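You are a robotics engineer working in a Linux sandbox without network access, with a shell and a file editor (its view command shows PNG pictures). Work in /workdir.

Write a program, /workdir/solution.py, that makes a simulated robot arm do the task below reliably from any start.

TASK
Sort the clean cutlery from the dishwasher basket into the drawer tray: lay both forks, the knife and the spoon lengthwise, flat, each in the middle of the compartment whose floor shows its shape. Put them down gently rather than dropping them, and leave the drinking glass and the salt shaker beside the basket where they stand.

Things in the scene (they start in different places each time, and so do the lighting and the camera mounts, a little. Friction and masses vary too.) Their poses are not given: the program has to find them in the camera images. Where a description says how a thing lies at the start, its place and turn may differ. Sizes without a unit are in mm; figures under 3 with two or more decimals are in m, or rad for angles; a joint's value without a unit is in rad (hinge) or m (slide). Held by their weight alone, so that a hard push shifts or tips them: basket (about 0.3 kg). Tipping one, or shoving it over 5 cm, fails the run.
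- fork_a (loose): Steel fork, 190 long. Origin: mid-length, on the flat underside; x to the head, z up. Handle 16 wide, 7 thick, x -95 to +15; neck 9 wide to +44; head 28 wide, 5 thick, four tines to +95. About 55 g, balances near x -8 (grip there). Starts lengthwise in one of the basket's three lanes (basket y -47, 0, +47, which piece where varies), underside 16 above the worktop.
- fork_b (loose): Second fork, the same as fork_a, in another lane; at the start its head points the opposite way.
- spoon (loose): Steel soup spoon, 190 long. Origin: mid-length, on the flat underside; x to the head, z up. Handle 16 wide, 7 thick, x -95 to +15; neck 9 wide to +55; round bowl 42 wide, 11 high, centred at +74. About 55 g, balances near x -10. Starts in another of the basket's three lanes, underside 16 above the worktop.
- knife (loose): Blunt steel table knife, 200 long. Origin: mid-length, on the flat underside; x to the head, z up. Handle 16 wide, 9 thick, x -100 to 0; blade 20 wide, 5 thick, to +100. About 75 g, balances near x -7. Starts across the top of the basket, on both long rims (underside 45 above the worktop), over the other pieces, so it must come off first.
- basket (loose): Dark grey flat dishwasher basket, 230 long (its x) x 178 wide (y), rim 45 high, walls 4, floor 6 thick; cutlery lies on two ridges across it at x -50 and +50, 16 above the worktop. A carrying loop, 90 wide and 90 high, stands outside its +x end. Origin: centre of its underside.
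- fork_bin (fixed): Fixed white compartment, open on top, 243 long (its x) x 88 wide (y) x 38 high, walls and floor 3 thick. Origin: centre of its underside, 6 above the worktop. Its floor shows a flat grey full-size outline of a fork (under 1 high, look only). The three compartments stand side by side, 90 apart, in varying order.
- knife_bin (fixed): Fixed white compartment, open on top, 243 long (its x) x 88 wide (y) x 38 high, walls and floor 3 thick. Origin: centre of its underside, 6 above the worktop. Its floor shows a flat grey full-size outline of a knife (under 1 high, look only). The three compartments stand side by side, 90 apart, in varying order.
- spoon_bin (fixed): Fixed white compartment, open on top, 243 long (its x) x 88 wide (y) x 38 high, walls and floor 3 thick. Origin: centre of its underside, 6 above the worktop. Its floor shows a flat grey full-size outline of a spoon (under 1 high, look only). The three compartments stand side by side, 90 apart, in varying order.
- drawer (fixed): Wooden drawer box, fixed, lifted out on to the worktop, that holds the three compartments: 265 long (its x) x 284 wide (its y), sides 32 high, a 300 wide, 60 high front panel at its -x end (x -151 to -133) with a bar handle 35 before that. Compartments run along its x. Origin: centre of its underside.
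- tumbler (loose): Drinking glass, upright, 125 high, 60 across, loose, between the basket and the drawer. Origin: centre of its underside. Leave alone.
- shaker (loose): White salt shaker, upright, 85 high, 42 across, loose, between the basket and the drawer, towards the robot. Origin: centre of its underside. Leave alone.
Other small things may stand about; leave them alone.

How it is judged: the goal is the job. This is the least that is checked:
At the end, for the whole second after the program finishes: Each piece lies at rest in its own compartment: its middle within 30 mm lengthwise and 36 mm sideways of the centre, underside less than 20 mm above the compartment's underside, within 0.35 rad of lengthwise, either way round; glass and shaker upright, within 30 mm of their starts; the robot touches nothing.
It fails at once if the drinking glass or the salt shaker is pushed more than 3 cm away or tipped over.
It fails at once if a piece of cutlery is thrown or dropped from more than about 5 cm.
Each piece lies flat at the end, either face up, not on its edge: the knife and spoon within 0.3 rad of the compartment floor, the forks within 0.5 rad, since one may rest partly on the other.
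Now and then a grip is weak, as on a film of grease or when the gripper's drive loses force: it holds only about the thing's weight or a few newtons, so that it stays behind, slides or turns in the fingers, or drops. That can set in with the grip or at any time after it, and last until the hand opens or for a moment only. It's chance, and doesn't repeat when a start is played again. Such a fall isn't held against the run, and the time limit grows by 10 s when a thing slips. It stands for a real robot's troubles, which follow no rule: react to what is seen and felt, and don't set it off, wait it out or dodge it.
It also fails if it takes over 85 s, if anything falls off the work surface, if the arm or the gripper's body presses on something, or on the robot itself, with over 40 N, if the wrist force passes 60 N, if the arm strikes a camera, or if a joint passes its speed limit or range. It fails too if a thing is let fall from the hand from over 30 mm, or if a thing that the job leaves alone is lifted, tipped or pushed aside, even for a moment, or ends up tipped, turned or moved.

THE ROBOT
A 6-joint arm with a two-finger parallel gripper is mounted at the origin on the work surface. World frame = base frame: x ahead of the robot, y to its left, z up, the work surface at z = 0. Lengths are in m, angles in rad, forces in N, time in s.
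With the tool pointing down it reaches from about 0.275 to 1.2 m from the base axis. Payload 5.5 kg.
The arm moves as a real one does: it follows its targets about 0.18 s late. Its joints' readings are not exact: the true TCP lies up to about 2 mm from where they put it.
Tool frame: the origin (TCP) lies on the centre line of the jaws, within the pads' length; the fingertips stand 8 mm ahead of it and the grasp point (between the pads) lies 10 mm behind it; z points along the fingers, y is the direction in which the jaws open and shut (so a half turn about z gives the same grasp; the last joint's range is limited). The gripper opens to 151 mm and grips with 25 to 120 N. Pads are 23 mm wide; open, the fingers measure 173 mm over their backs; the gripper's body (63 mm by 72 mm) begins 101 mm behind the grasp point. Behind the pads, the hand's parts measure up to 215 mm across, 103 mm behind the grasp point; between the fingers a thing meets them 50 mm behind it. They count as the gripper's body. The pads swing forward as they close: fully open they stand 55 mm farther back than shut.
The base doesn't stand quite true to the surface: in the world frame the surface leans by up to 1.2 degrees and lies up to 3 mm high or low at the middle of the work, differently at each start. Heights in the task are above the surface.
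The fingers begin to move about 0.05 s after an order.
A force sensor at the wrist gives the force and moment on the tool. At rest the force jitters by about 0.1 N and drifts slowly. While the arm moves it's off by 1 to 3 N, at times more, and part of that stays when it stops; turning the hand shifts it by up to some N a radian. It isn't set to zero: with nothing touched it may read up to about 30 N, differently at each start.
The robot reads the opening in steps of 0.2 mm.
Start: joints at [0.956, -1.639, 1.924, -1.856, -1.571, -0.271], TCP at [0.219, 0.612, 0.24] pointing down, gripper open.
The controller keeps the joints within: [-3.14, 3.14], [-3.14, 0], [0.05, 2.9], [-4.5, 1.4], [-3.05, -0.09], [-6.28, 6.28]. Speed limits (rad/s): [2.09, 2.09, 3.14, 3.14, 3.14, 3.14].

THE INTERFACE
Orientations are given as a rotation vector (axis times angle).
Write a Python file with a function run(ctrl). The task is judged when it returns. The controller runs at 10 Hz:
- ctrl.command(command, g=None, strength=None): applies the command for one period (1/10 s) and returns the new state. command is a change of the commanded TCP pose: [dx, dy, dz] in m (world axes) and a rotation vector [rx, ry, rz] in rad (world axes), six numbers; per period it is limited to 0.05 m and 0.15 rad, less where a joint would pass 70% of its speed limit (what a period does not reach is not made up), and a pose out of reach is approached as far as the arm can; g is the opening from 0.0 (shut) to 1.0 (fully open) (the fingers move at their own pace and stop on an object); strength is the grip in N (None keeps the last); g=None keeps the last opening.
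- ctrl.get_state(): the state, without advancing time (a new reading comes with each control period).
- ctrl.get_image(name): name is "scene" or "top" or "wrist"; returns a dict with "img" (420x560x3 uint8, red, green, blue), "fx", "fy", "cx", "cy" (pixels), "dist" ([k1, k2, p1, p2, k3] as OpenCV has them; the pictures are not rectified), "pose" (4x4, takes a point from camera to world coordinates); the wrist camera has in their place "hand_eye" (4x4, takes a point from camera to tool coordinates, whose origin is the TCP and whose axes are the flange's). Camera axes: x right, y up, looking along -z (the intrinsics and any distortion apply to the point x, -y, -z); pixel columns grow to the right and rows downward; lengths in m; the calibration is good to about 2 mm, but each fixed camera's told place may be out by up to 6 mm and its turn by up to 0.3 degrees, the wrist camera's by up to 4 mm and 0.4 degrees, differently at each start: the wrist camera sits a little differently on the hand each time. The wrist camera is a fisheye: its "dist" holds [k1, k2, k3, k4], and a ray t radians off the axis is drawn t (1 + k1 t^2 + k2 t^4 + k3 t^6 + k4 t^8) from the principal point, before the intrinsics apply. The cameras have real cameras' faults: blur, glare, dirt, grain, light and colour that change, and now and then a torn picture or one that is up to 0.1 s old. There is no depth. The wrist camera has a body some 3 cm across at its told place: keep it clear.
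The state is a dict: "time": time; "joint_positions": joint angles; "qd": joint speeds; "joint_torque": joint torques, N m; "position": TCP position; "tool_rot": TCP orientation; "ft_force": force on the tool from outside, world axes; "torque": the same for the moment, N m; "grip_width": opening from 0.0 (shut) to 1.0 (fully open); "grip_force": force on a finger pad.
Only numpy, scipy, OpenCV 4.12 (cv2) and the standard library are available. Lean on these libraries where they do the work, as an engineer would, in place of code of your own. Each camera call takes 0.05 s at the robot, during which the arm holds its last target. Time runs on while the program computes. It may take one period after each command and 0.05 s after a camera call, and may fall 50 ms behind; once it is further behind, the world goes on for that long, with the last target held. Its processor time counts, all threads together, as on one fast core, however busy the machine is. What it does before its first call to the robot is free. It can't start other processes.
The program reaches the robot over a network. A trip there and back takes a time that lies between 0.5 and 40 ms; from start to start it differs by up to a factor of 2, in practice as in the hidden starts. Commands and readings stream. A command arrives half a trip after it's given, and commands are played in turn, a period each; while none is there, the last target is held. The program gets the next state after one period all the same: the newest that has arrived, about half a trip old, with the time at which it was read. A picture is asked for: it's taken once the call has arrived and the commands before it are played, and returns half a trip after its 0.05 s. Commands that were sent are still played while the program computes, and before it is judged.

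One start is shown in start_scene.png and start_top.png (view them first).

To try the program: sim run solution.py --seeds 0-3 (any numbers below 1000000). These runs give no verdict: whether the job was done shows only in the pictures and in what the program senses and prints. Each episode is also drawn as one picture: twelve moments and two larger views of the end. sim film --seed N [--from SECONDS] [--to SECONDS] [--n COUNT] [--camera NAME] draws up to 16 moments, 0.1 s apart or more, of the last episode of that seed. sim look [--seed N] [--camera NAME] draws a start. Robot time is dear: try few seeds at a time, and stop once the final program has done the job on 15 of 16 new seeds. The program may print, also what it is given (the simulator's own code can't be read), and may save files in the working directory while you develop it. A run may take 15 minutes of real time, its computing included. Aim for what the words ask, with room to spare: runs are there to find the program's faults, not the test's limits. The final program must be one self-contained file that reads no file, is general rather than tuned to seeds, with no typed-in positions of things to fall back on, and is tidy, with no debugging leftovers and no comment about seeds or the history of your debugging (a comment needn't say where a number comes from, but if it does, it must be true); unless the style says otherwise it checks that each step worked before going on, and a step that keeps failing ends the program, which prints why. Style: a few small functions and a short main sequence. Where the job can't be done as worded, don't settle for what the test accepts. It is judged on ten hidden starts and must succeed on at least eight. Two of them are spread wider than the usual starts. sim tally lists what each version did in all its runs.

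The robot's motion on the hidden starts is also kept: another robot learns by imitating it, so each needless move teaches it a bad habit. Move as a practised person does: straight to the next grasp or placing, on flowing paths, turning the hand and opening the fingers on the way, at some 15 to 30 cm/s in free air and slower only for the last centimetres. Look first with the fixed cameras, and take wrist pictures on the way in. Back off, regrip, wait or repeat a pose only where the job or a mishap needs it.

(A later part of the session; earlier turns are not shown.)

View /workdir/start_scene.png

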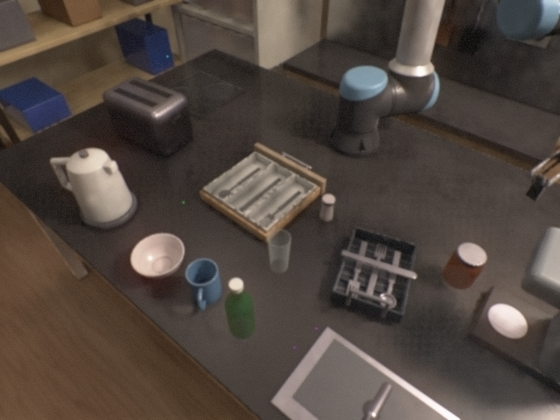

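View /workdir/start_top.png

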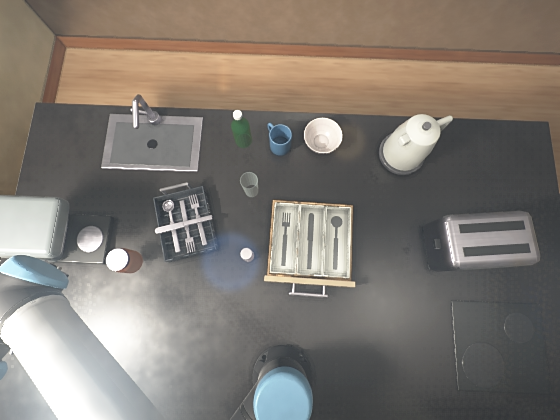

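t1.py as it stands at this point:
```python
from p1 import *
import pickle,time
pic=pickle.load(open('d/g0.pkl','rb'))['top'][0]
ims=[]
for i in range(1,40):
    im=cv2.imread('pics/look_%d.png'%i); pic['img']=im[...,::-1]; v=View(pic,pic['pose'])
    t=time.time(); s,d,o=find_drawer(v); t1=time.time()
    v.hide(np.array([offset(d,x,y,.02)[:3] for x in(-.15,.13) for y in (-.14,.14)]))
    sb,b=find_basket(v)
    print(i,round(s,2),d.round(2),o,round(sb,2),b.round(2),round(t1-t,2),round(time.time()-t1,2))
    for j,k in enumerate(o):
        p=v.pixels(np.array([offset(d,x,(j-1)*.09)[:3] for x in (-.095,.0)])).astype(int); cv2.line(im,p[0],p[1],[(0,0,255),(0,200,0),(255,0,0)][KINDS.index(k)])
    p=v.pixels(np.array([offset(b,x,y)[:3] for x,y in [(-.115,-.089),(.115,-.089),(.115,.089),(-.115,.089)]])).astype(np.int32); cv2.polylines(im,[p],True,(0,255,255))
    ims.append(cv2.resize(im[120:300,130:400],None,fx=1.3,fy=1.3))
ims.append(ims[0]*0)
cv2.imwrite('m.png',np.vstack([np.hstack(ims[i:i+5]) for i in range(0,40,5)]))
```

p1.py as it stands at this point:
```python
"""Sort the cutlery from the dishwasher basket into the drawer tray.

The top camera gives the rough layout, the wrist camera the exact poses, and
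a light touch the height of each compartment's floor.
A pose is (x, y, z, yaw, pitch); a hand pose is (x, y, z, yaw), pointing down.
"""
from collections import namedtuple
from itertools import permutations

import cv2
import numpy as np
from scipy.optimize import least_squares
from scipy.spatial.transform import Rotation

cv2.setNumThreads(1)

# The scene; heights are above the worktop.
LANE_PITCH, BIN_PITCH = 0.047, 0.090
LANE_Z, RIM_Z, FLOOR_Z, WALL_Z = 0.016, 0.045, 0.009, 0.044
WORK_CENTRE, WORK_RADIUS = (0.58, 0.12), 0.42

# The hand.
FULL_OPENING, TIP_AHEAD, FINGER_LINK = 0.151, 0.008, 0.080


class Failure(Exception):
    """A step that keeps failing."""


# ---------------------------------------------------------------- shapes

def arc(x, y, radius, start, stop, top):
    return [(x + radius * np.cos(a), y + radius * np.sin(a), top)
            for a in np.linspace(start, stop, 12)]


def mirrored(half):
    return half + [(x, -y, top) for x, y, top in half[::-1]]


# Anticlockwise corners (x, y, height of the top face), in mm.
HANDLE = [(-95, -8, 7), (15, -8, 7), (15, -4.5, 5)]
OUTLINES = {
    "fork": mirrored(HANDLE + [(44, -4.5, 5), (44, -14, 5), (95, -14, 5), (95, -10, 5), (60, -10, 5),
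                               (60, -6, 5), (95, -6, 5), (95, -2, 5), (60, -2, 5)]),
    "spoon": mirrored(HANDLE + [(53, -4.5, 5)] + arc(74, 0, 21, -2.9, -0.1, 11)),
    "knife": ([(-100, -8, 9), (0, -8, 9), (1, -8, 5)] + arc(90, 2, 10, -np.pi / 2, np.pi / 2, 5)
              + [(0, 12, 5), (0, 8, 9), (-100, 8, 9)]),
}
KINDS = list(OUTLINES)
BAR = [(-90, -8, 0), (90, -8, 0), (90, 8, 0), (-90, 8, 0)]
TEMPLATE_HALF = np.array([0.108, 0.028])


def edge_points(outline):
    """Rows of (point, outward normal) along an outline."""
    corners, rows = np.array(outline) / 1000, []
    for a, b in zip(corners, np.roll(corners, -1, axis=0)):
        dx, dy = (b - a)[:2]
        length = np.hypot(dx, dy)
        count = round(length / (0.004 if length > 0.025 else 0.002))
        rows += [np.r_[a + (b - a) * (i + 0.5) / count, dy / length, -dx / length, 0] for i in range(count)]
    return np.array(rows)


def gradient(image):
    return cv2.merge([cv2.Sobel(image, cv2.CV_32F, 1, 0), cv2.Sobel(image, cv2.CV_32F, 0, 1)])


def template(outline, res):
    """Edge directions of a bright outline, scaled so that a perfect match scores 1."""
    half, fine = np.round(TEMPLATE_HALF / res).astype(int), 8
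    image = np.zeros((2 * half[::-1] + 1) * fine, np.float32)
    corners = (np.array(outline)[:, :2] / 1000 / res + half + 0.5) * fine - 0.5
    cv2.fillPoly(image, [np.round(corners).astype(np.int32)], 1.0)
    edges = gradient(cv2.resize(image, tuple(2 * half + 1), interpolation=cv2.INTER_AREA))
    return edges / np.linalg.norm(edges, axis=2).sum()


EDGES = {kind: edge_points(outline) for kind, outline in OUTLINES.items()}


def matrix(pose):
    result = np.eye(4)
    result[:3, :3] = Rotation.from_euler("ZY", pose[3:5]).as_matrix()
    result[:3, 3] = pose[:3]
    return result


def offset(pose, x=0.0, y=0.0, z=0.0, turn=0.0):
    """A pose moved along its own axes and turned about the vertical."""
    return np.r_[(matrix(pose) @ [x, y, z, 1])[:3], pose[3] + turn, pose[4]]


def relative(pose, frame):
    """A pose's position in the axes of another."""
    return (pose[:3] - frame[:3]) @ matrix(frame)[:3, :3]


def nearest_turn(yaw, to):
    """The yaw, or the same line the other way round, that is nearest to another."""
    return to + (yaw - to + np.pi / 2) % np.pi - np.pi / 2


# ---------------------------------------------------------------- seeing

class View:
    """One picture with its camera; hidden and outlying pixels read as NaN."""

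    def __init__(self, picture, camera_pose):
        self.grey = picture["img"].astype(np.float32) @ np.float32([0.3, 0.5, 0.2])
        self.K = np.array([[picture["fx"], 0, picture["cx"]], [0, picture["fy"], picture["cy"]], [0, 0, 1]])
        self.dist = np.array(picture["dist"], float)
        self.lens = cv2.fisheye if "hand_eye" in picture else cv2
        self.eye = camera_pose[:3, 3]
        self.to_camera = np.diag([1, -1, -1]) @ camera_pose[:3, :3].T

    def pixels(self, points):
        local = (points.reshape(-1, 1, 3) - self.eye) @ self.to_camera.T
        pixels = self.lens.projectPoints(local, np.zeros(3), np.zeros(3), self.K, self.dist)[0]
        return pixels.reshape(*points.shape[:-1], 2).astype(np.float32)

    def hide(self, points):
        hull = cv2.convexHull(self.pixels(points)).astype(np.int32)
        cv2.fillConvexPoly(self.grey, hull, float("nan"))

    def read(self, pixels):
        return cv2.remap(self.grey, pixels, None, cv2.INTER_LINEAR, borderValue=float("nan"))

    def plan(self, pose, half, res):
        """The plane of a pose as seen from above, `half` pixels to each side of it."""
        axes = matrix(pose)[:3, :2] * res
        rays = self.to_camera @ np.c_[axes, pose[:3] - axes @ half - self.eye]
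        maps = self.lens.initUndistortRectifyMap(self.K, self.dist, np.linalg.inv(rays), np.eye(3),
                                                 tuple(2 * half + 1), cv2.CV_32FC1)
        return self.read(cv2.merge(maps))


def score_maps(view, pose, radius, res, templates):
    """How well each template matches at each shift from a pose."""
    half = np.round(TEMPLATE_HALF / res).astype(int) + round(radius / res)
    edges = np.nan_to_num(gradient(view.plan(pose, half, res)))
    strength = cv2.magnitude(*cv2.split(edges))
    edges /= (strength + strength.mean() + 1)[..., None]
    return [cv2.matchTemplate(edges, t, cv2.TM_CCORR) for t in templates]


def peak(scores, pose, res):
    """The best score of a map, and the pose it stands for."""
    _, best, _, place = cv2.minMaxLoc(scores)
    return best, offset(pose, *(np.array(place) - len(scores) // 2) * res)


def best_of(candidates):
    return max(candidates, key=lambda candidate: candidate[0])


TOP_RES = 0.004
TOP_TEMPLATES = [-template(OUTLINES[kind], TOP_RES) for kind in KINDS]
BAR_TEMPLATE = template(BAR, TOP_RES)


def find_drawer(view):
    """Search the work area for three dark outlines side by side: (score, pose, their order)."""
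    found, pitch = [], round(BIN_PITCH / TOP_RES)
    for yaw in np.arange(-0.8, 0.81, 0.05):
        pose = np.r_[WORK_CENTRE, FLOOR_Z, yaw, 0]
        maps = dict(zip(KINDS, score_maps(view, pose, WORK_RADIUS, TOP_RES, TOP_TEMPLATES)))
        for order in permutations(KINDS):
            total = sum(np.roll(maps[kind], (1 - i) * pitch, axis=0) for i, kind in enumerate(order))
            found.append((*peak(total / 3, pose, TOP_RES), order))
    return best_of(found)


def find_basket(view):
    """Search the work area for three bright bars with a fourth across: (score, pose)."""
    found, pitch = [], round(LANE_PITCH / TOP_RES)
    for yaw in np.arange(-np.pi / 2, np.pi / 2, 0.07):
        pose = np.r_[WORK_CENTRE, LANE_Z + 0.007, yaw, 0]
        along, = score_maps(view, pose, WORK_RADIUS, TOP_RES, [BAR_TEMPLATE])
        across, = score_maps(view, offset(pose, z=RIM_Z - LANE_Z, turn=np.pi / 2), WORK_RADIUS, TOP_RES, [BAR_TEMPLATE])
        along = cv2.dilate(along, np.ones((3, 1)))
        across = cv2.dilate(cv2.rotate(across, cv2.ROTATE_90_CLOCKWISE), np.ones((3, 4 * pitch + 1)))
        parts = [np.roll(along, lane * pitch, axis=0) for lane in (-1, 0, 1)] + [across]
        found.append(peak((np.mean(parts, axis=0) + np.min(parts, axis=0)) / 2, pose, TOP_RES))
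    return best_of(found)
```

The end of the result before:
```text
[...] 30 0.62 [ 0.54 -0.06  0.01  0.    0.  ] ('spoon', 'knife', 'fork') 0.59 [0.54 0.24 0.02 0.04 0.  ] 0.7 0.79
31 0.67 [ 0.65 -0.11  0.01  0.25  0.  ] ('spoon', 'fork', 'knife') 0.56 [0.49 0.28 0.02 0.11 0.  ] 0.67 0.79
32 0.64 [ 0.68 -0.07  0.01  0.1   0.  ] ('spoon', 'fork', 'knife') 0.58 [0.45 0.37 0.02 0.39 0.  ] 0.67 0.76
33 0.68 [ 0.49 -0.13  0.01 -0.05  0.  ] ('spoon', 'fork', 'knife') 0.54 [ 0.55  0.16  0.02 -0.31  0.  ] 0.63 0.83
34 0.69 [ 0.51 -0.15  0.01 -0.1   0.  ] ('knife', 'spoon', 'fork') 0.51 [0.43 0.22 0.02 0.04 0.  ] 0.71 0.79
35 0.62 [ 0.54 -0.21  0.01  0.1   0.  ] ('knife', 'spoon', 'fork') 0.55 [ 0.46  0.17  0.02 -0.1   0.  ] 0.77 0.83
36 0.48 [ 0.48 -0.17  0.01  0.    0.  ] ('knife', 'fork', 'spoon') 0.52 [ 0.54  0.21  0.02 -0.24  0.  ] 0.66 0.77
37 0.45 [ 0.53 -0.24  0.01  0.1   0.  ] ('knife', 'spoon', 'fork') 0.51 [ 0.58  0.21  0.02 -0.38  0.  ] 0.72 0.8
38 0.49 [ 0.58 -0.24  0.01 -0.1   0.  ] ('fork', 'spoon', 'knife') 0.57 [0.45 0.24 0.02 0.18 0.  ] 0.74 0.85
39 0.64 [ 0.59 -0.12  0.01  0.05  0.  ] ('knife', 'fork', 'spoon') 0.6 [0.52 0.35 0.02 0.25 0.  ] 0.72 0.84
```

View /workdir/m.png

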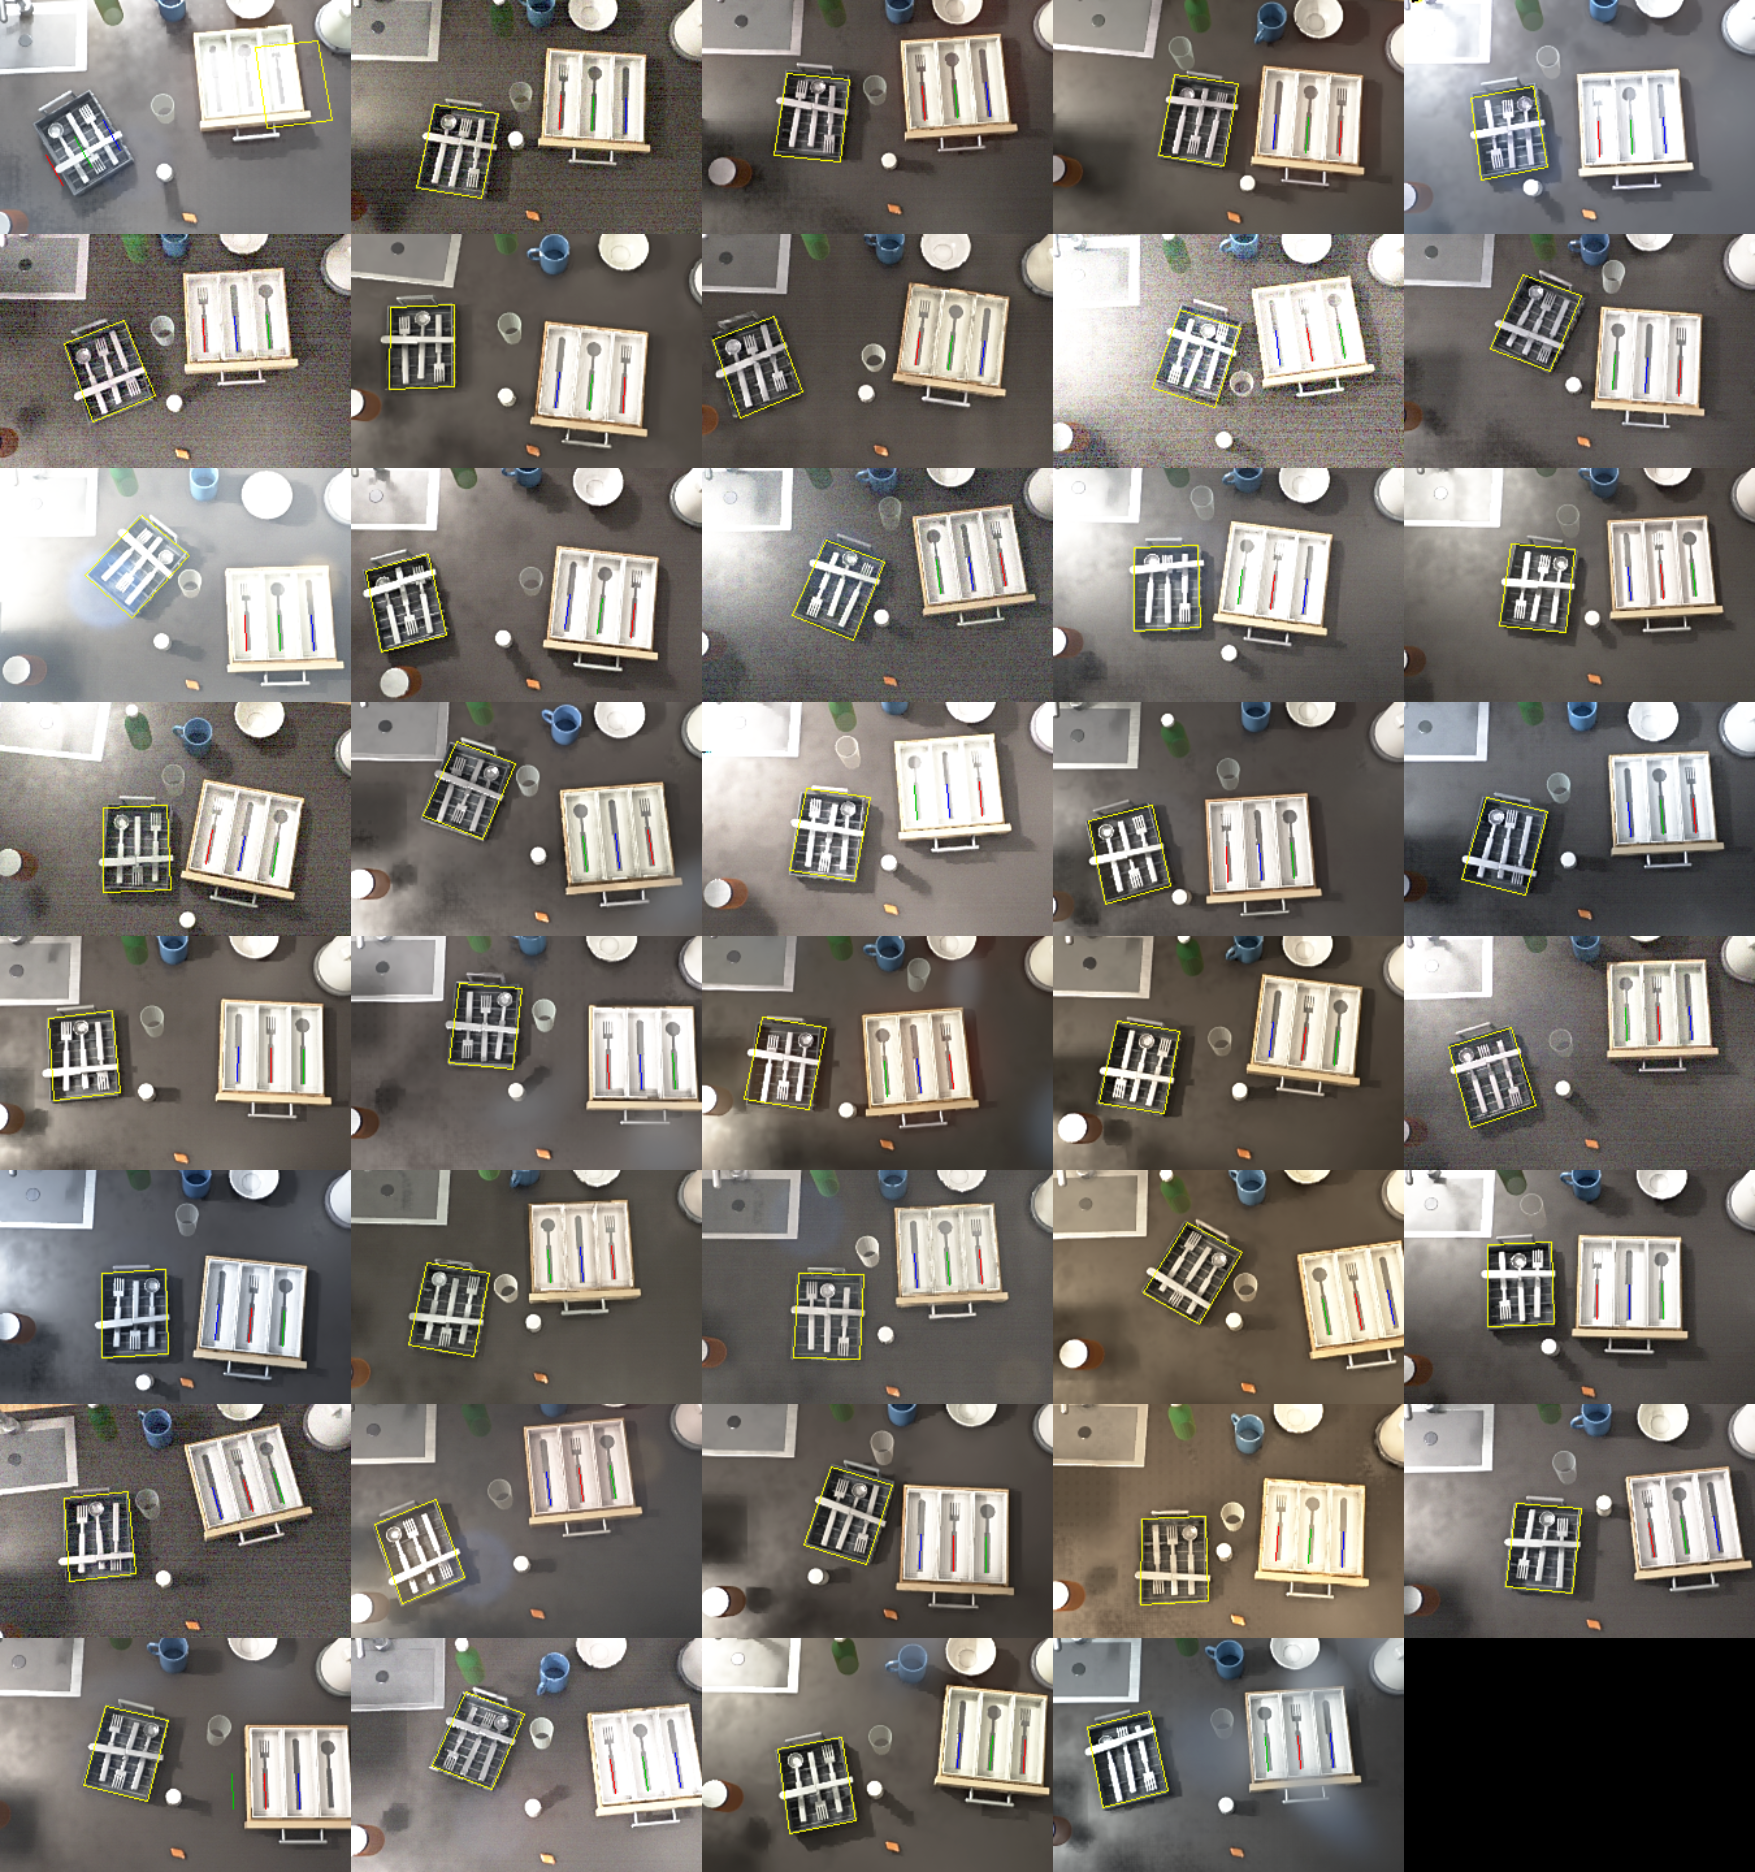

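```bash
cd /workdir; python3 - <<'E'
s=open('p1.py').read()
s=s[:s.index('TOP_RES = 0.004')]
s=s.replace('WORK_CENTRE, WORK_RADIUS = (0.58, 0.12), 0.42','WORK_CENTRE, WORK_RADIUS = (0.55, 0.05), 0.5')
s=s.replace('''BAR = [(-90, -8, 0), (90, -8, 0), (90, 8, 0), (-90, 8, 0)]
TEMPLATE_HALF = np.array([0.108, 0.028])
''','''OUTLINES["bar"] = mirrored([(-90, -8, 0), (90, -8, 0)])
OUTLINES["drawer"] = mirrored([(-151, -150, 0), (-133, -150, 0), (-133, -142, 0), (132, -142, 0)])
''')
a=s.index('def template(');b=s.index('def matrix(')
s=s[:a]+'''@lru_cache(maxsize=None)
def template(name, res):
    """Edge directions of a bright outline, scaled so that a perfect match scores 1."""
    corners, fine = np.array(OUTLINES[name])[:, :2] / 1000 / res, 8
    half = np.abs(corners).max(axis=0).astype(int) + 3
    image = np.zeros((2 * half[::-1] + 1) * fine, np.float32)
    cv2.fillPoly(image, [((corners + half + 0.5) * fine).astype(np.int32)], 1.0)
    edges = gradient(cv2.resize(image, tuple(2 * half + 1), interpolation=cv2.INTER_AREA))
    return edges / np.linalg.norm(edges, axis=2).sum()


EDGES = {kind: edge_points(OUTLINES[kind]) for kind in KINDS}


'''+s[b:]
s=s.replace('from itertools','from functools import lru_cache\nfrom itertools')
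a=s.index('def score_maps(');b=s.index('def peak(')
s=s[:a]+'''def score_maps(view, pose, radius, res, names):
    """How well each named outline, bright on dark, matches at each shift from a pose."""
    templates, reach = [template(name, res) for name in names], round(radius / res)
    halves = np.array([t.shape[1::-1] for t in templates]) // 2
    edges = np.nan_to_num(gradient(view.plan(pose, halves.max(axis=0) + reach, res)))
    strength = cv2.magnitude(*cv2.split(edges))
    edges /= (strength + strength.mean() + 1)[..., None]
    maps = [cv2.matchTemplate(edges, t, cv2.TM_CCORR) for t in templates]
    return [m[y:y + 2 * reach + 1, x:x + 2 * reach + 1] for m, (x, y) in zip(maps, halves.max(axis=0) - halves)]


'''+s[b:]
s+='''def search(view, name, guess, radius, res, turns):
    """The best (score, pose) of one outline near a guess."""
    poses = [offset(guess, turn=turn) for turn in turns]
    return best_of(peak(score_maps(view, pose, radius, res, [name])[0], pose, res) for pose in poses)


def find_outlines(view, guess, radius, res, turns):
    """The three dark outlines near a guess: (score, pose of the tray's floor, kinds from right to left)."""
    found = []
    for turn in turns:
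        pose = offset(guess, turn=turn)
        maps = [dict(zip(KINDS, score_maps(view, offset(pose, y=side * BIN_PITCH), radius, res, KINDS)))
                for side in (-1, 0, 1)]
        found += [(*peak(-sum(m[kind] for m, kind in zip(maps, order)) / 3, pose, res), order)
                  for order in permutations(KINDS)]
    return best_of(found)


def find_drawer(view):
    """Search the work area for the bright drawer: (score, pose of the tray's floor, order)."""
    score, box = search(view, "drawer", np.r_[WORK_CENTRE, 0.035, 0, 0], WORK_RADIUS, 0.008, np.arange(-0.8, 0.81, 0.08))
    box[2] = FLOOR_Z
    return score, *find_outlines(view, box, 0.018, 0.003, np.arange(-0.06, 0.061, 0.03))[1:]


def find_basket(view):
    """Search the work area for three bright bars with a fourth across: (score, pose of the middle lane)."""
    found, res, pitch = [], LANE_PITCH / 8, 8
    for yaw in np.arange(-np.pi / 2, np.pi / 2, 0.09):
        pose = np.r_[WORK_CENTRE, LANE_Z + 0.007, yaw, 0]
        along, = score_maps(view, pose, WORK_RADIUS, res, ["bar"])
        across, = score_maps(view, offset(pose, z=RIM_Z - LANE_Z, turn=np.pi / 2), WORK_RADIUS, res, ["bar"])
        across = cv2.dilate(cv2.rotate(across, cv2.ROTATE_90_CLOCKWISE), np.ones((3, 4 * pitch + 1)))
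        parts = [np.roll(along, lane * pitch, axis=0) for lane in (-1, 0, 1)] + [across]
        found.append(peak((np.mean(parts, axis=0) + np.min(parts, axis=0)) / 2, pose, res))
    return best_of(found)
'''
open('p1.py','w').write(s)
E
sed -i '/v.hide/d' t1.py; python3 t1.py
```

```text
1 0.64 [ 0.65 -0.12  0.01  0.08  0.  ] ('fork', 'spoon', 'knife') 0.58 [0.46 0.32 0.02 0.5  0.  ] 0.13 0.4
2 0.58 [ 0.59 -0.11  0.01 -0.08  0.  ] ('knife', 'spoon', 'fork') 0.6 [ 0.44  0.26  0.02 -0.22  0.  ] 0.14 0.39
3 0.72 [ 0.63 -0.14  0.01  0.05  0.  ] ('knife', 'spoon', 'fork') 0.53 [ 0.54  0.25  0.02 -0.13  0.  ] 0.13 0.38
4 0.6 [ 0.53 -0.14  0.01 -0.08  0.  ] ('fork', 'spoon', 'knife') 0.57 [ 0.52  0.16  0.02 -0.13  0.  ] 0.13 0.37
5 0.68 [ 0.53 -0.06  0.01  0.05  0.  ] ('knife', 'spoon', 'fork') 0.56 [0.5  0.27 0.02 0.14 0.  ] 0.13 0.39
6 0.72 [ 0.63 -0.09  0.01  0.05  0.  ] ('spoon', 'knife', 'fork') 0.56 [0.48 0.26 0.02 0.41 0.  ] 0.14 0.38
7 0.68 [ 0.47 -0.1   0.01 -0.11  0.  ] ('fork', 'spoon', 'knife') 0.6 [0.55 0.37 0.02 0.05 0.  ] 0.13 0.4
8 0.67 [ 0.57 -0.13  0.01 -0.16  0.  ] ('knife', 'spoon', 'fork') 0.53 [0.48 0.41 0.02 0.32 0.  ] 0.15 0.42
9 0.64 [ 0.6  -0.14  0.01  0.13  0.  ] ('spoon', 'fork', 'knife') 0.59 [ 0.52  0.16  0.02 -0.31  0.  ] 0.15 0.42
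10 0.68 [ 0.51 -0.11  0.01 -0.08  0.  ] ('fork', 'knife', 'spoon') 0.56 [ 0.62  0.19  0.02 -0.4   0.  ] 0.15 0.42
11 0.64 [ 0.45 -0.2   0.01 -0.    0.  ] ('knife', 'spoon', 'fork') 0.63 [ 0.59  0.18  0.02 -0.67  0.  ] 0.15 0.41
12 0.62 [ 0.49 -0.13  0.01 -0.11  0.  ] ('fork', 'spoon', 'knife') 0.63 [0.49 0.41 0.02 0.32 0.  ] 0.15 0.46
13 0.65 [ 0.61 -0.18  0.01  0.13  0.  ] ('fork', 'knife', 'spoon') 0.51 [ 0.52  0.18  0.02 -0.4   0.  ] 0.11 0.46
14 0.72 [ 0.56 -0.05  0.01 -0.13  0.  ] ('knife', 'fork', 'spoon') 0.5 [0.53 0.25 0.02 0.05 0.  ] 0.12 0.45
15 0.6 [ 0.59 -0.15  0.01  0.03  0.  ] ('spoon', 'fork', 'knife') 0.59 [ 0.53  0.19  0.02 -0.13  0.  ] 0.15 0.43
16 0.62 [ 0.49 -0.11  0.01 -0.21  0.  ] ('spoon', 'knife', 'fork') 0.63 [0.46 0.18 0.02 0.05 0.  ] 0.15 0.45
17 0.71 [ 0.49 -0.17  0.01  0.08  0.  ] ('fork', 'knife', 'spoon') 0.55 [ 0.61  0.24  0.02 -0.31  0.  ] 0.15 0.47
18 0.73 [ 0.63 -0.12  0.01  0.08  0.  ] ('fork', 'knife', 'spoon') 0.6 [ 0.49  0.21  0.02 -0.13  0.  ] 0.15 0.42
19 0.65 [ 0.46 -0.01  0.01  0.05  0.  ] ('spoon', 'knife', 'fork') 0.55 [0.44 0.35 0.02 0.32 0.  ] 0.16 0.43
20 0.61 [ 0.58 -0.15  0.01  0.05  0.  ] ('fork', 'spoon', 'knife') 0.6 [ 0.46  0.28  0.02 -0.22  0.  ] 0.15 0.43
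21 0.63 [ 0.54 -0.19  0.01 -0.05  0.  ] ('spoon', 'fork', 'knife') 0.62 [0.53 0.33 0.02 0.05 0.  ] 0.15 0.41
22 0.69 [ 0.53 -0.24  0.01 -0.03  0.  ] ('spoon', 'knife', 'fork') 0.58 [ 0.61  0.19  0.02 -0.04  0.  ] 0.14 0.44
23 0.64 [ 0.52 -0.03  0.01  0.08  0.  ] ('fork', 'knife', 'spoon') 0.6 [ 0.49  0.33  0.02 -0.13  0.  ] 0.14 0.45
24 0.71 [ 0.61 -0.14  0.01 -0.16  0.  ] ('spoon', 'fork', 'knife') 0.63 [ 0.5   0.32  0.02 -0.22  0.  ] 0.14 0.44
25 0.67 [ 0.66 -0.14  0.01 -0.    0.  ] ('knife', 'fork', 'spoon') 0.64 [0.47 0.31 0.02 0.32 0.  ] 0.17 0.37
26 0.6 [ 0.47 -0.13  0.01 -0.11  0.  ] ('spoon', 'fork', 'knife') 0.53 [0.47 0.19 0.02 0.05 0.  ] 0.13 0.42
27 0.61 [ 0.65 -0.07  0.01  0.02  0.  ] ('fork', 'knife', 'spoon') 0.61 [ 0.47  0.29  0.02 -0.13  0.  ] 0.15 0.45
28 0.61 [ 0.63 -0.11  0.01  0.05  0.  ] ('fork', 'spoon', 'knife') 0.52 [ 0.46  0.21  0.02 -0.04  0.  ] 0.15 0.42
29 0.69 [ 0.51 -0.27  0.01  0.13  0.  ] ('knife', 'fork', 'spoon') 0.6 [ 0.58  0.17  0.02 -0.49  0.  ] 0.14 0.38
30 0.72 [ 0.54 -0.06  0.01 -0.03  0.  ] ('spoon', 'knife', 'fork') 0.57 [0.54 0.24 0.02 0.05 0.  ] 0.15 0.44
31 0.62 [ 0.65 -0.11  0.01  0.24  0.  ] ('spoon', 'fork', 'knife') 0.62 [0.49 0.29 0.02 0.05 0.  ] 0.12 0.32
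32 0.74 [ 0.68 -0.07  0.01  0.08  0.  ] ('spoon', 'fork', 'knife') 0.61 [0.45 0.37 0.02 0.41 0.  ] 0.14 0.44
33 0.73 [ 0.49 -0.13  0.01 -0.05  0.  ] ('spoon', 'fork', 'knife') 0.55 [ 0.55  0.16  0.02 -0.31  0.  ] 0.14 0.41
34 0.67 [ 0.51 -0.15  0.01 -0.08  0.  ] ('knife', 'spoon', 'fork') 0.56 [0.43 0.23 0.02 0.05 0.  ] 0.15 0.44
35 0.69 [ 0.54 -0.21  0.01  0.08  0.  ] ('knife', 'spoon', 'fork') 0.51 [ 0.47  0.18  0.02 -0.04  0.  ] 0.15 0.47
36 0.71 [ 0.48 -0.25  0.01 -0.03  0.  ] ('spoon', 'knife', 'fork') 0.47 [ 0.54  0.21  0.02 -0.22  0.  ] 0.18 0.46
37 0.73 [ 0.53 -0.24  0.01  0.08  0.  ] ('knife', 'spoon', 'fork') 0.55 [ 0.57  0.21  0.02 -0.4   0.  ] 0.16 0.46
38 0.66 [ 0.58 -0.24  0.01 -0.1   0.  ] ('fork', 'spoon', 'knife') 0.6 [0.46 0.25 0.02 0.23 0.  ] 0.18 0.47
39 0.6 [ 0.59 -0.12  0.01  0.08  0.  ] ('knife', 'fork', 'spoon') 0.62 [0.52 0.36 0.02 0.32 0.  ] 0.19 0.46
```

```bash
cd /workdir; cat > p2.py <<'E'


def sight_edges(view, edges, pose, reach, polarity):
    """The model's visible edge rows, and for each the ray to the strongest edge seen near it."""
    frame = matrix(pose)
    points, normals = edges[:, :3] @ frame[:3, :3].T + pose[:3], edges[:, 3:] @ frame[:3, :3].T
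    steps = np.linspace(-reach, reach, 2 * round(reach / 0.0003) + 1)
    profiles = view.read(view.pixels(points[:, None] + steps[:, None] * normals[:, None]))
    seen = np.isfinite(profiles).all(axis=1)
    slopes = gaussian_filter1d(profiles[seen], 1.5, axis=1, order=1, mode="nearest")
    slopes = -polarity * slopes if polarity else np.abs(slopes)
    near_peak = np.abs(steps - steps[slopes.argmax(axis=1)][:, None]) < 0.0013
    weights = np.maximum(slopes, 1e-6) ** 2 * near_peak
    shifts = weights @ steps / weights.sum(axis=1)
    return edges[seen], points[seen] + shifts[:, None] * normals[seen] - view.eye


def edge_misses(view, edges, rays, pose):
    """How far outside the outline each ray passes."""
    axes = matrix(pose)[:3, :3]
    eye, rays = (view.eye - pose[:3]) @ axes, rays @ axes
    hits = eye + rays * ((edges[:, 2] - eye[2]) / rays[:, 2])[:, None]
    misses = np.sum((hits - edges[:, :3]) * edges[:, 3:], axis=1)
    return misses


def fit(view, edges, pose, free, polarity=1):
    """Adjust the `free` parts of a pose to the picture: (share of the edges that agree, pose)."""
    basis = np.eye(5)[free]
    for reach in (0.004, 0.0025, 0.0025):
        rows, rays = sight_edges(view, edges, pose, reach, polarity)
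        if len(rows) < 20:
            return 0.0, pose

        def misses(change):  # the last unknown is how much glare fattens the outline
            return edge_misses(view, rows, rays, pose + change[:-1] @ basis) - change[-1]

        result = least_squares(misses, np.zeros(len(free) + 1), loss="cauchy", f_scale=0.0005,
                               x_scale="jac", gtol=None, ftol=1e-3, max_nfev=10)
        pose = pose + result.x[:-1] @ basis
    return np.mean(np.abs(result.fun) < 0.0007), pose


ON_PLANE, WITH_HEIGHT = [0, 1, 3], [0, 1, 2, 3]


def tray_edges(order):
    """The edges of the three flat outlines."""
    return np.vstack([EDGES[kind] * [1, 1, 0, 1, 1, 1] + [0, (i - 1) * BIN_PITCH, 0.0005, 0, 0, 0]
                      for i, kind in enumerate(order)])


def locate(view, kind, guess, radius, turns, free):
    """Search for a piece near a guess and fit it: (agreement, pose)."""
    _, top = search(view, kind, offset(guess, z=0.006), radius, 0.002, turns)
    return fit(view, EDGES[kind], offset(top, z=-0.006), free)


def either_way(spread, step):
    turns = np.arange(-spread, spread + 1e-6, step)
    return np.r_[turns, turns + np.pi]


def read_basket(view, basket, knife):
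    """The four pieces as [kind, pose], knife first, and their worst agreement with the picture."""
    lanes = [{kind: search(view, kind, offset(basket, y=lane * LANE_PITCH), 0.024, 0.002, either_way(0.12, 0.06))
              for kind in ("fork", "spoon")} for lane in (-1, 0, 1)]
    spoon_lane = max(lanes, key=lambda lane: lane["spoon"][0] - lane["fork"][0])
    kinds = ["spoon" if lane is spoon_lane else "fork" for lane in lanes]
    fits = [locate(view, "knife", knife, 0.024, either_way(0.09, 0.045), WITH_HEIGHT)]
    fits += [fit(view, EDGES[kind], offset(lane[kind][1], z=-0.006), WITH_HEIGHT) for lane, kind in zip(lanes, kinds)]
    print("basket", [(k, round(f[0], 2), f[1].round(4)) for k, f in zip(["knife"] + kinds, fits)])
    return min(f[0] for f in fits), [[kind, f[1]] for kind, f in zip(["knife"] + kinds, fits)]


# ---------------------------------------------------------------- moving

PERIOD = 0.1
CLEAR_Z, ARCH = 0.125, 0.08


def swing(opening):
    """How far the pads stand back from where they are when shut."""
    return FINGER_LINK - np.sqrt(FINGER_LINK ** 2 - (opening / 2) ** 2)


def box(x, y, z):
    return np.array(list(product(x, y, z)))


def hand_parts(opening):
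    """Point sets, in the tool frame, whose hulls cover the hand in the wrist picture."""
    gap, back = opening / 2, swing(opening)
    pad = box((-0.014, 0.016), (gap - 0.003, gap + 0.015), (0.012 - back, -0.05 - back))
    links = np.vstack([box((-0.02, 0.02), (gap - 0.002, gap + 0.04), [-0.04 - back]),
                       box((-0.02, 0.025), (0.006, 0.045), [-0.115])])
    body = box((-0.03, 0.025), (-0.045, 0.045), (-0.1, -0.16))
    return [body] + [part * [1, side, 1] for part in (pad, links) for side in (-1, 1)]


def route(start, goal, clear_z):
    """Hand poses, one a period: straight up, over an arch that clears the glass, straight down."""
    u = np.linspace(0, 1, 200)[:, None]
    rise, fall = start.copy(), goal.copy()
    rise[2], fall[2] = max(start[2], clear_z), max(goal[2], clear_z)
    span = np.linalg.norm((goal - start)[:2])
    lift = np.array([0, 0, min(ARCH, span / 2), 0])
    corners = [rise, rise + lift * (start[2] < clear_z), fall + lift * (goal[2] < clear_z), fall]
    arch = BPoly(np.array(corners)[:, None], [0, 1])(u[:, 0])
    return timed(np.vstack([start + u * (rise - start), arch, fall + u * (goal - fall)]))


def timed(path):
    """Resample a path at the control rate, easing in and out and slowing where it is steep."""
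    steps = np.diff(path, axis=0) * [1, 1, 1.35, 0.25]
    along = np.r_[0, np.cumsum(np.linalg.norm(steps, axis=1) + 1e-9)]
    middle = (along[1:] + along[:-1]) / 2
    speed = np.minimum(0.3, np.sqrt(2 * np.minimum(0.7 * middle, 0.5 * (along[-1] - middle))))
    times = np.r_[0, np.cumsum(np.diff(along) / speed)]
    ticks = np.linspace(0, times[-1], int(times[-1] / PERIOD) + 2)[1:]
    return interp1d(times, path, axis=0)(ticks)


def pointing_down(yaw):
    return Rotation.from_euler("xz", [np.pi, yaw])


class Arm:
    """The robot, its commanded hand pose, and what has been learnt about its wrist camera."""

    def __init__(self, ctrl):
        self.ctrl, self.state = ctrl, ctrl.get_state()
        x_axis = Rotation.from_rotvec(self.state["tool_rot"]).apply([1, 0, 0])
        self.target = np.r_[self.state["position"], np.arctan2(x_axis[1], x_axis[0])]
        self.camera_shift = np.zeros(3)

    @property
    def opening(self):
        return self.state["grip_width"] * FULL_OPENING

    def step(self, target=None, opening=None):
        change = np.zeros(4) if target is None else target - self.target
        self.target = self.target + change
        self.state = self.ctrl.command(np.r_[change[:3], 0, 0, change[3]],
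                                       None if opening is None else opening / FULL_OPENING, 40)

    def follow(self, path, opening=None):
        for target in path:
            self.step(target, opening)

    def look(self, camera="wrist"):
        picture = self.ctrl.get_image(camera)
        if camera != "wrist":
            return View(picture, picture["pose"])
        tool = np.eye(4)
        tool[:3, :3], tool[:3, 3] = Rotation.from_rotvec(self.state["tool_rot"]).as_matrix(), self.state["position"]
        mount = np.array(picture["hand_eye"])
        mount[:3, 3] += self.camera_shift
        view = View(picture, tool @ mount)
        for part in hand_parts(self.opening):
            view.hide(part @ tool[:3, :3].T + tool[:3, 3])
        return view


# ---------------------------------------------------------------- the job

GRIP_X = {"fork": -0.008, "spoon": -0.010, "knife": -0.016}


def hand_at(kind, pose, near_yaw):
    return np.r_[offset(pose, x=GRIP_X[kind])[:2], pose[2] + TIP_AHEAD - 0.003, nearest_turn(pose[3], near_yaw)]


def run(ctrl):
    arm = Arm(ctrl)
    top = arm.look("top")
    _, drawer, order = find_drawer(top)
    _, basket = find_basket(top)
    _, knife = search(top, "bar", offset(basket, z=0.03, turn=np.pi / 2), 0.09, 0.003, np.arange(-0.2, 0.21, 0.05))
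    knife[2] = RIM_Z
    hover = np.r_[knife[:2], 0.16, nearest_turn(knife[3], arm.target[3])]
    arm.follow(route(arm.target, hover, CLEAR_Z), 0.12)
    arm.step(); arm.step()
    _, pieces = read_basket(arm.look(), basket, knife)
    base = np.median([p[2] - (RIM_Z if k == "knife" else LANE_Z) for k, p in pieces])
    print('t', arm.state['time'], 'surface', [round(p[2] - (RIM_Z if k == "knife" else LANE_Z), 4) for k, p in pieces])
    forks = 0
    for n, (kind, pose) in enumerate(pieces):
        goal = hand_at(kind, pose, arm.target[3])
        if n == 0:
            arm.follow(timed(np.linspace(arm.target, goal, 200)), 0.04)
        else:
            pose[2] = base + LANE_Z + dz
            goal = hand_at(kind, pose, arm.target[3])
            path = route(arm.target, goal, CLEAR_Z)
            k = np.nonzero(path[:, 2] > goal[2] + 0.08)[0][-1] + 1
            arm.follow(path[:3]); arm.follow(path[3:k], 0.038)
            q, seen = locate(arm.look(), kind, pose, 0.012, [-0.04, 0, 0.04], ON_PLANE)
            print(kind, 'relook', round(q, 2), relative(seen, pose).round(4), round(seen[3] - pose[3], 3))
            pose = seen
            change = hand_at(kind, pose, goal[3]) - goal
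            arm.follow(path[k:] + np.minimum(1, np.linspace(0.3, 1.6, len(path) - k))[:, None] * change)
        arm.step()
        for i in range(4):
            arm.step(opening=0)
            print('  ', round(arm.opening, 4), round(arm.state['grip_force'], 1), arm.state['ft_force'].round(1))
        q, held = locate(arm.look(), kind, pose, 0.012, [-0.04, 0, 0.04], ON_PLANE)
        rel = relative(held, np.r_[arm.target, 0])
        print(kind, 'held', round(q, 2), rel.round(4), round(nearest_turn(held[3] - arm.target[3], 0), 3))
        if n == 0:
            arm.camera_shift[1] = rel[1]
        side = 0
        if kind == "fork":
            side = (-0.015, 0.015)[forks]; forks += 1

        def place():
            yaw = nearest_turn(drawer[3], 0)
            p = offset(drawer, y=(order.index(kind) - 1) * BIN_PITCH + side, x=-rel[0])
            return np.r_[p[:2], p[2] + TIP_AHEAD + 0.006, yaw]
        if n == 0:
            hover = place(); hover[2] = 0.124
            path = route(arm.target, hover, CLEAR_Z)
            arm.follow(path[:7]); arm.look(); arm.follow(path[7:])
            arm.step(); arm.step()
            view = arm.look()
            s, drawer, order2 = find_outlines(view, drawer, 0.024, 0.002, np.arange(-0.06, 0.061, 0.03))
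            q, drawer = fit(view, tray_edges(order2), drawer, WITH_HEIGHT, -1)
            print('drawer', round(s, 2), round(q, 2), drawer.round(4), order2 == order)
            order = order2
            arm.follow(timed(np.linspace(arm.target, place(), 200)))
        else:
            path = route(arm.target, place(), CLEAR_Z)
            arm.follow(path[:7]); arm.look(); arm.follow(path[7:-6]); arm.look(); arm.follow(path[-6:])
        print('  carried', round(arm.opening, 4), round(arm.state['grip_force'], 1))
        for i in range(40):
            f = arm.state['ft_force'][2]
            arm.step(arm.target - [0, 0, 0.0004, 0])
            if arm.state['ft_force'][2] - f > 3:
                break
        d = arm.state['position'][2] - TIP_AHEAD + swing(0.016) - drawer[2]
        print(kind, 'touch', i, round(arm.state['ft_force'][2] - f, 1), 'dz', round(d, 4), 'y', round(arm.target[1], 3), 't', arm.state['time'])
        if n == 0:
            dz = d; arm.camera_shift[2] = -d; drawer[2] += d
        arm.step(arm.target + [0, 0, 0.001, 0], 0.022)
        arm.step(); arm.step(); arm.look()
    arm.follow(timed(np.linspace(arm.target, arm.target + [0, 0, 0.1, 0], 200)))
    arm.step(); arm.step(); arm.look()
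E
sed -i 's/^from itertools import permutations/from itertools import permutations, product/; s/^from scipy.optimize/from scipy.interpolate import BPoly, interp1d\nfrom scipy.ndimage import gaussian_filter1d\nfrom scipy.optimize/' p1.py
cat > wrap.py <<'E'

_run = run
def run(ctrl):
    import pickle, os
    log = {'img': [], 'st': []}
    class W:
        def get_state(s): return ctrl.get_state()
        def command(s, *a, **k):
            st = ctrl.command(*a, **k); log['st'].append((a, st)); return st
        def get_image(s, n):
            p = ctrl.get_image(n); log['img'].append((n, p, ctrl.get_state(), len(log['st']))); return p
    try:
        _run(W())
    finally:
        import time
        name = 'd/r%d.pkl' % (time.time() * 1000 % 1e8); print('LOG', name)
        pickle.dump(log, open(name, 'wb'))
E
cat > go.sh <<'E'
#!/bin/bash
# go.sh file seeds
cat $1 wrap.py > dev.py
sim run dev.py --seeds $2 | tee out.txt
python3 - <<'P'
import re,os
t=open('out.txt').read()
for b in re.split(r'\n(?=seed \d+:)','\n'+t)[1:]:
    m=re.search(r'LOG (\S+)',b)
    if m and os.path.exists(m[1]): os.replace(m[1],'d/s%s.pkl'%re.match(r'seed (\d+)',b)[1])
P
E
chmod +x go.sh; cat p1.py p2.py > v1.py
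cat > t2.py <<'E'
from v1 import *
import pickle,time
l=pickle.load(open('d/e.pkl','rb'))
class C:
    def get_state(s): return s.e[3]
    def get_image(s,n): return s.e[2]
c=C();ims=[]
for i in (2,3,4,7):
    c.e=l[i];v=Arm(c).look();ims.append(np.where(np.isnan(v.grey)[...,None],c.e[2]['img']*[.6,.6,1.3],c.e[2]['img']))
    if i==7:
        t=time.time();s,d,o=find_outlines(v,np.array([.56,-.1,.009,0,0]),.024,.002,np.arange(-.06,.061,.03));print(s,d,o,time.time()-t)
        t=time.time();print(fit(v,tray_edges(o),d,WITH_HEIGHT,-1),time.time()-t)
    else:
        top=View(l[0][2],l[0][2]['pose']);_,b=find_basket(top);_, k = search(top, "bar", offset(b, z=0.03, turn=np.pi / 2), 0.09, 0.003, np.arange(-0.2, 0.21, 0.05));k[2]=.045
        t=time.time();read_basket(v,b,k);print(time.time()-t)
cv2.imwrite('m.png',np.vstack([np.hstack(ims[:2]),np.hstack(ims[2:])]))
E
python3 t2.py
```

View /workdir/m.png

```text
basket [('knife', np.float64(0.0), array([0.5204, 0.4133, 0.1149, 1.6701, 0.    ])), ('fork', np.float64(0.9), array([0.5065, 0.3437, 0.019 , 3.3269, 0.    ])), ('spoon', np.float64(0.94), array([0.5086, 0.3912, 0.0213, 0.151 , 0.    ])), ('fork', np.float64(0.91), array([0.4895, 0.4358, 0.0204, 0.222 , 0.    ]))]
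0.20972585678100586
basket [('knife', np.float64(0.88), array([0.5165, 0.3968, 0.052 , 1.6728, 0.    ])), ('fork', np.float64(0.9), array([0.5065, 0.3437, 0.0189, 3.327 , 0.    ])), ('spoon', np.float64(0.95), array([0.5087, 0.3912, 0.0213, 0.1511, 0.    ])), ('fork', np.float64(0.93), array([0.4895, 0.4358, 0.0203, 0.2217, 0.    ]))]
0.21724414825439453
basket [('knife', np.float64(0.81), array([0.5147, 0.4   , 0.0548, 1.676 , 0.    ])), ('fork', np.float64(0.75), array([0.5039, 0.3472, 0.0215, 3.3326, 0.    ])), ('spoon', np.float64(0.84), array([0.5064, 0.3929, 0.0293, 0.1479, 0.    ])), ('fork', np.float64(0.82), array([0.4864, 0.4402, 0.0207, 0.2212, 0.    ]))]
0.19169163703918457
0.1405535638332367 [ 0.536 -0.116  0.009  0.     0.   ] ('knife', 'spoon', 'fork') 0.07169055938720703
(np.float64(0.4495677233429395), array([ 5.36641406e-01, -1.15854174e-01,  1.04345875e-02, -9.70380971e-05,
        0.00000000e+00])) 0.03128218650817871
[ WARN:0@3.115] global loadsave.cpp:1063 imwrite_ Unsupported depth image for selected encoder is fallbacked to CV_8U.
```

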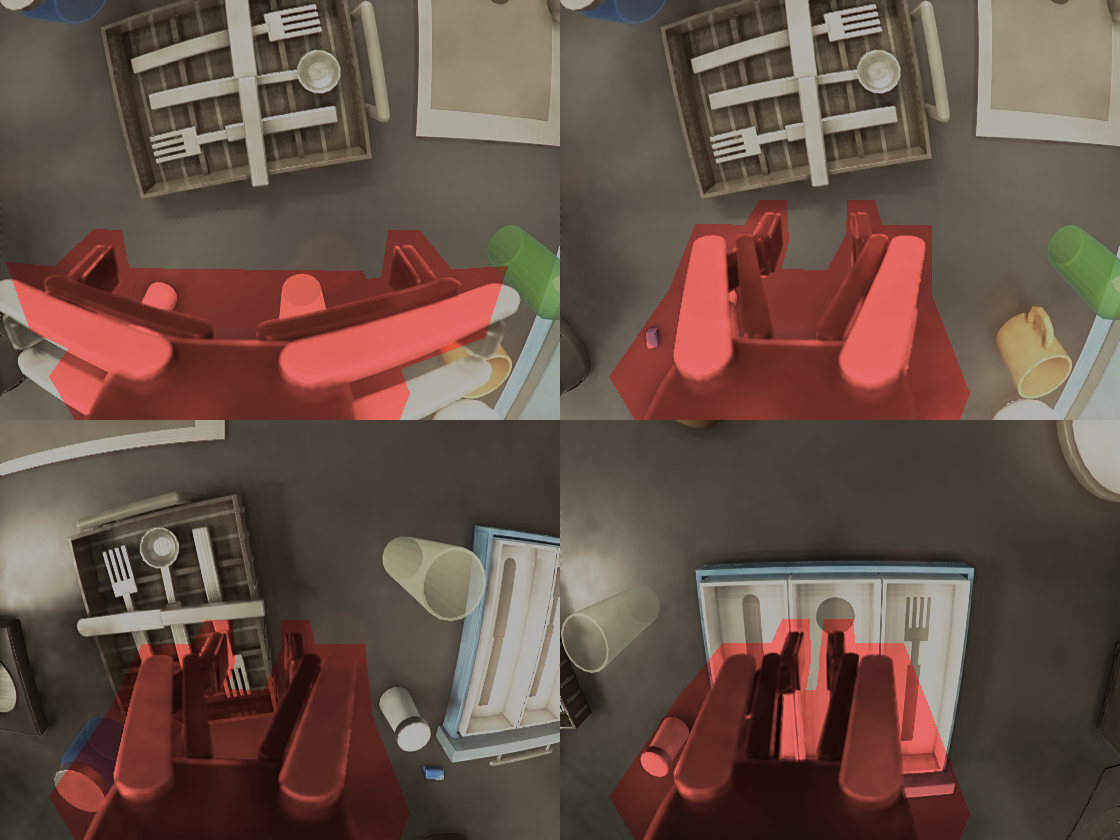

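```bash
cd /workdir; python3 - <<'E'
s=open('p2.py').read()
s=s.replace('''box((-0.02, 0.02), (gap - 0.002, gap + 0.04), [-0.04 - back]),
                       box((-0.02, 0.025), (0.006, 0.045), [-0.115])])
    body = box((-0.03, 0.025), (-0.045, 0.045), (-0.1, -0.16))''','''box((-0.02, 0.02), (gap - 0.002, gap + 0.038), [-0.04 - 1.3 * back]),
                       box((-0.02, 0.023), (0.004, 0.034), [-0.14])])
    body = box((-0.03, 0.025), (-0.036, 0.036), (-0.13, -0.16))''')
s=s.replace('''            return edge_misses(view, rows, rays, pose + change[:-1] @ basis) - change[-1]
''','''            return np.r_[edge_misses(view, rows, rays, pose + change[:-1] @ basis) - change[-1],
                         change[:-1] * stiffness]
''')
s=s.replace("    basis = np.eye(5)[free]\n","    basis, stiffness = np.eye(5)[free], np.array([0.1, 0.1, 0.1, 0.005, 0.005])[free]\n")
s=s.replace("np.abs(result.fun) <","np.abs(result.fun[:len(rows)]) <")
s=s.replace("import_dummy","")
s=s.replace("def run(ctrl):\n","def run(ctrl):\n    np.set_printoptions(suppress=True, legacy='1.25')\n")
open('p2.py','w').write(s)
E
cat p1.py p2.py > v1.py; sed -i 's/\[.56,-.1,/[.50,-.1,/' t2.py; python3 t2.py 2>&1 | tail -4; ./go.sh v1.py 0-0
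```

```text
basket [('knife', np.float64(0.86), array([0.5155, 0.3987, 0.0569, 1.6761, 0.    ])), ('fork', np.float64(0.89), array([0.5035, 0.3476, 0.0203, 3.3301, 0.    ])), ('spoon', np.float64(0.83), array([0.5064, 0.393 , 0.029 , 0.1482, 0.    ])), ('fork', np.float64(0.86), array([0.4865, 0.4398, 0.0211, 0.2244, 0.    ]))]
0.1756281852722168
0.29355868697166443 [ 0.47746998 -0.082668    0.009       0.03        0.        ] ('fork', 'spoon', 'knife') 0.06850576400756836
(np.float64(0.9788135593220338), array([ 0.47673153, -0.08175241,  0.00783585,  0.01819513,  0.        ])) 0.019383668899536133
seed 0: ran (44.17 s, 0.33 s of it while the program computed)
  peaks (forces smoothed over 0.04 s; joint_speed as a share of its limit): {'wrist_N': 31.77, 'joint_speed': 0.34}
  printed:
    basket [('knife', 0.91, array([0.4857, 0.3704, 0.0524, 1.3704, 0.    ])), ('spoon', 0.91, array([ 0.4818,  0.3257,  0.0222, -0.1632,  0.    ])), ('fork', 0.91, array([ 0.4811,  0.3738,  0.0215, -0.0723,  0.    ])), ('fork', 0.92, array([0.4914, 0.4173, 0.0213, 3.0045, 0.    ]))]
    t 2.3 surface [0.0074, 0.0062, 0.0055, 0.0053]
       0.0375 0.0 [  7.   14.7 -25.3]
       0.0216 0.0 [  7.   14.8 -24.9]
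       0.0129 40.4 [  5.3  14.  -15.9]
       0.0129 40.6 [  4.9  13.8 -14.3]
    knife held 0.92 [ 0.016  -0.0026 -0.005 ] 0.008
    drawer 0.22 0.79 [ 0.439  -0.0938  0.0152  0.0356  0.    ] True
      carried 0.0114 45.1
    knife touch 21 3.9 dz -0.0013 y -0.184 t 10.8083
    spoon relook 0.91 [-0.0051  0.0019  0.    ] 0.012
       0.0355 0.0 [ 10.   11.6 -25.2]
       0.0196 0.6 [ 10.2  11.5 -24.1]
       0.0129 40.2 [  7.9  11.  -13.4]
       0.0129 40.4 [  7.2  10.7 -12.1]
    spoon held 0.99 [ 0.0114  0.0022 -0.005 ] -0.002
      carried 0.0149 14.8
    spoon touch 23 5.0 dz -0.0023 y -0.004 t 20.6
    fork relook 0.94 [-0.0044  0.0027  0.    ] 0.011
       0.0355 0.0 [ 10.4  12.  -24.7]
       0.0196 0.0 [ 10.2  12.  -24.5]
       0.0129 40.4 [  7.9  10.9 -13.1]
       0.0129 40.5 [  7.9  11.  -12.3]
    fork held 1.0 [ 0.0096  0.002  -0.005 ] -0.001
      carried 0.0149 13.9
    fork touch 26 5.1 dz -0.0035 y -0.109 t 30.6917
    fork relook 0.89 [ 0.0048 -0.0014  0.    ] 0.01
       0.0355 0.0 [ 10.6  11.8 -24.6]
       0.0196 0.0 [ 10.2  13.  -24.2]
       0.0129 40.6 [  8.4  10.4 -14.2]
       0.0129 40.7 [  7.9  10.4 -13.1]
    fork held 0.91 [-0.0058  0.0021 -0.005 ] -0.002
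      carried 0.0129 40.2
    fork touch 25 19.9 dz -0.003 y -0.079 t 41.2
    LOG d/r15149311.pkl
seed 0 drawn, picture: /workdir/pics/film_4_0.png
1 run
```

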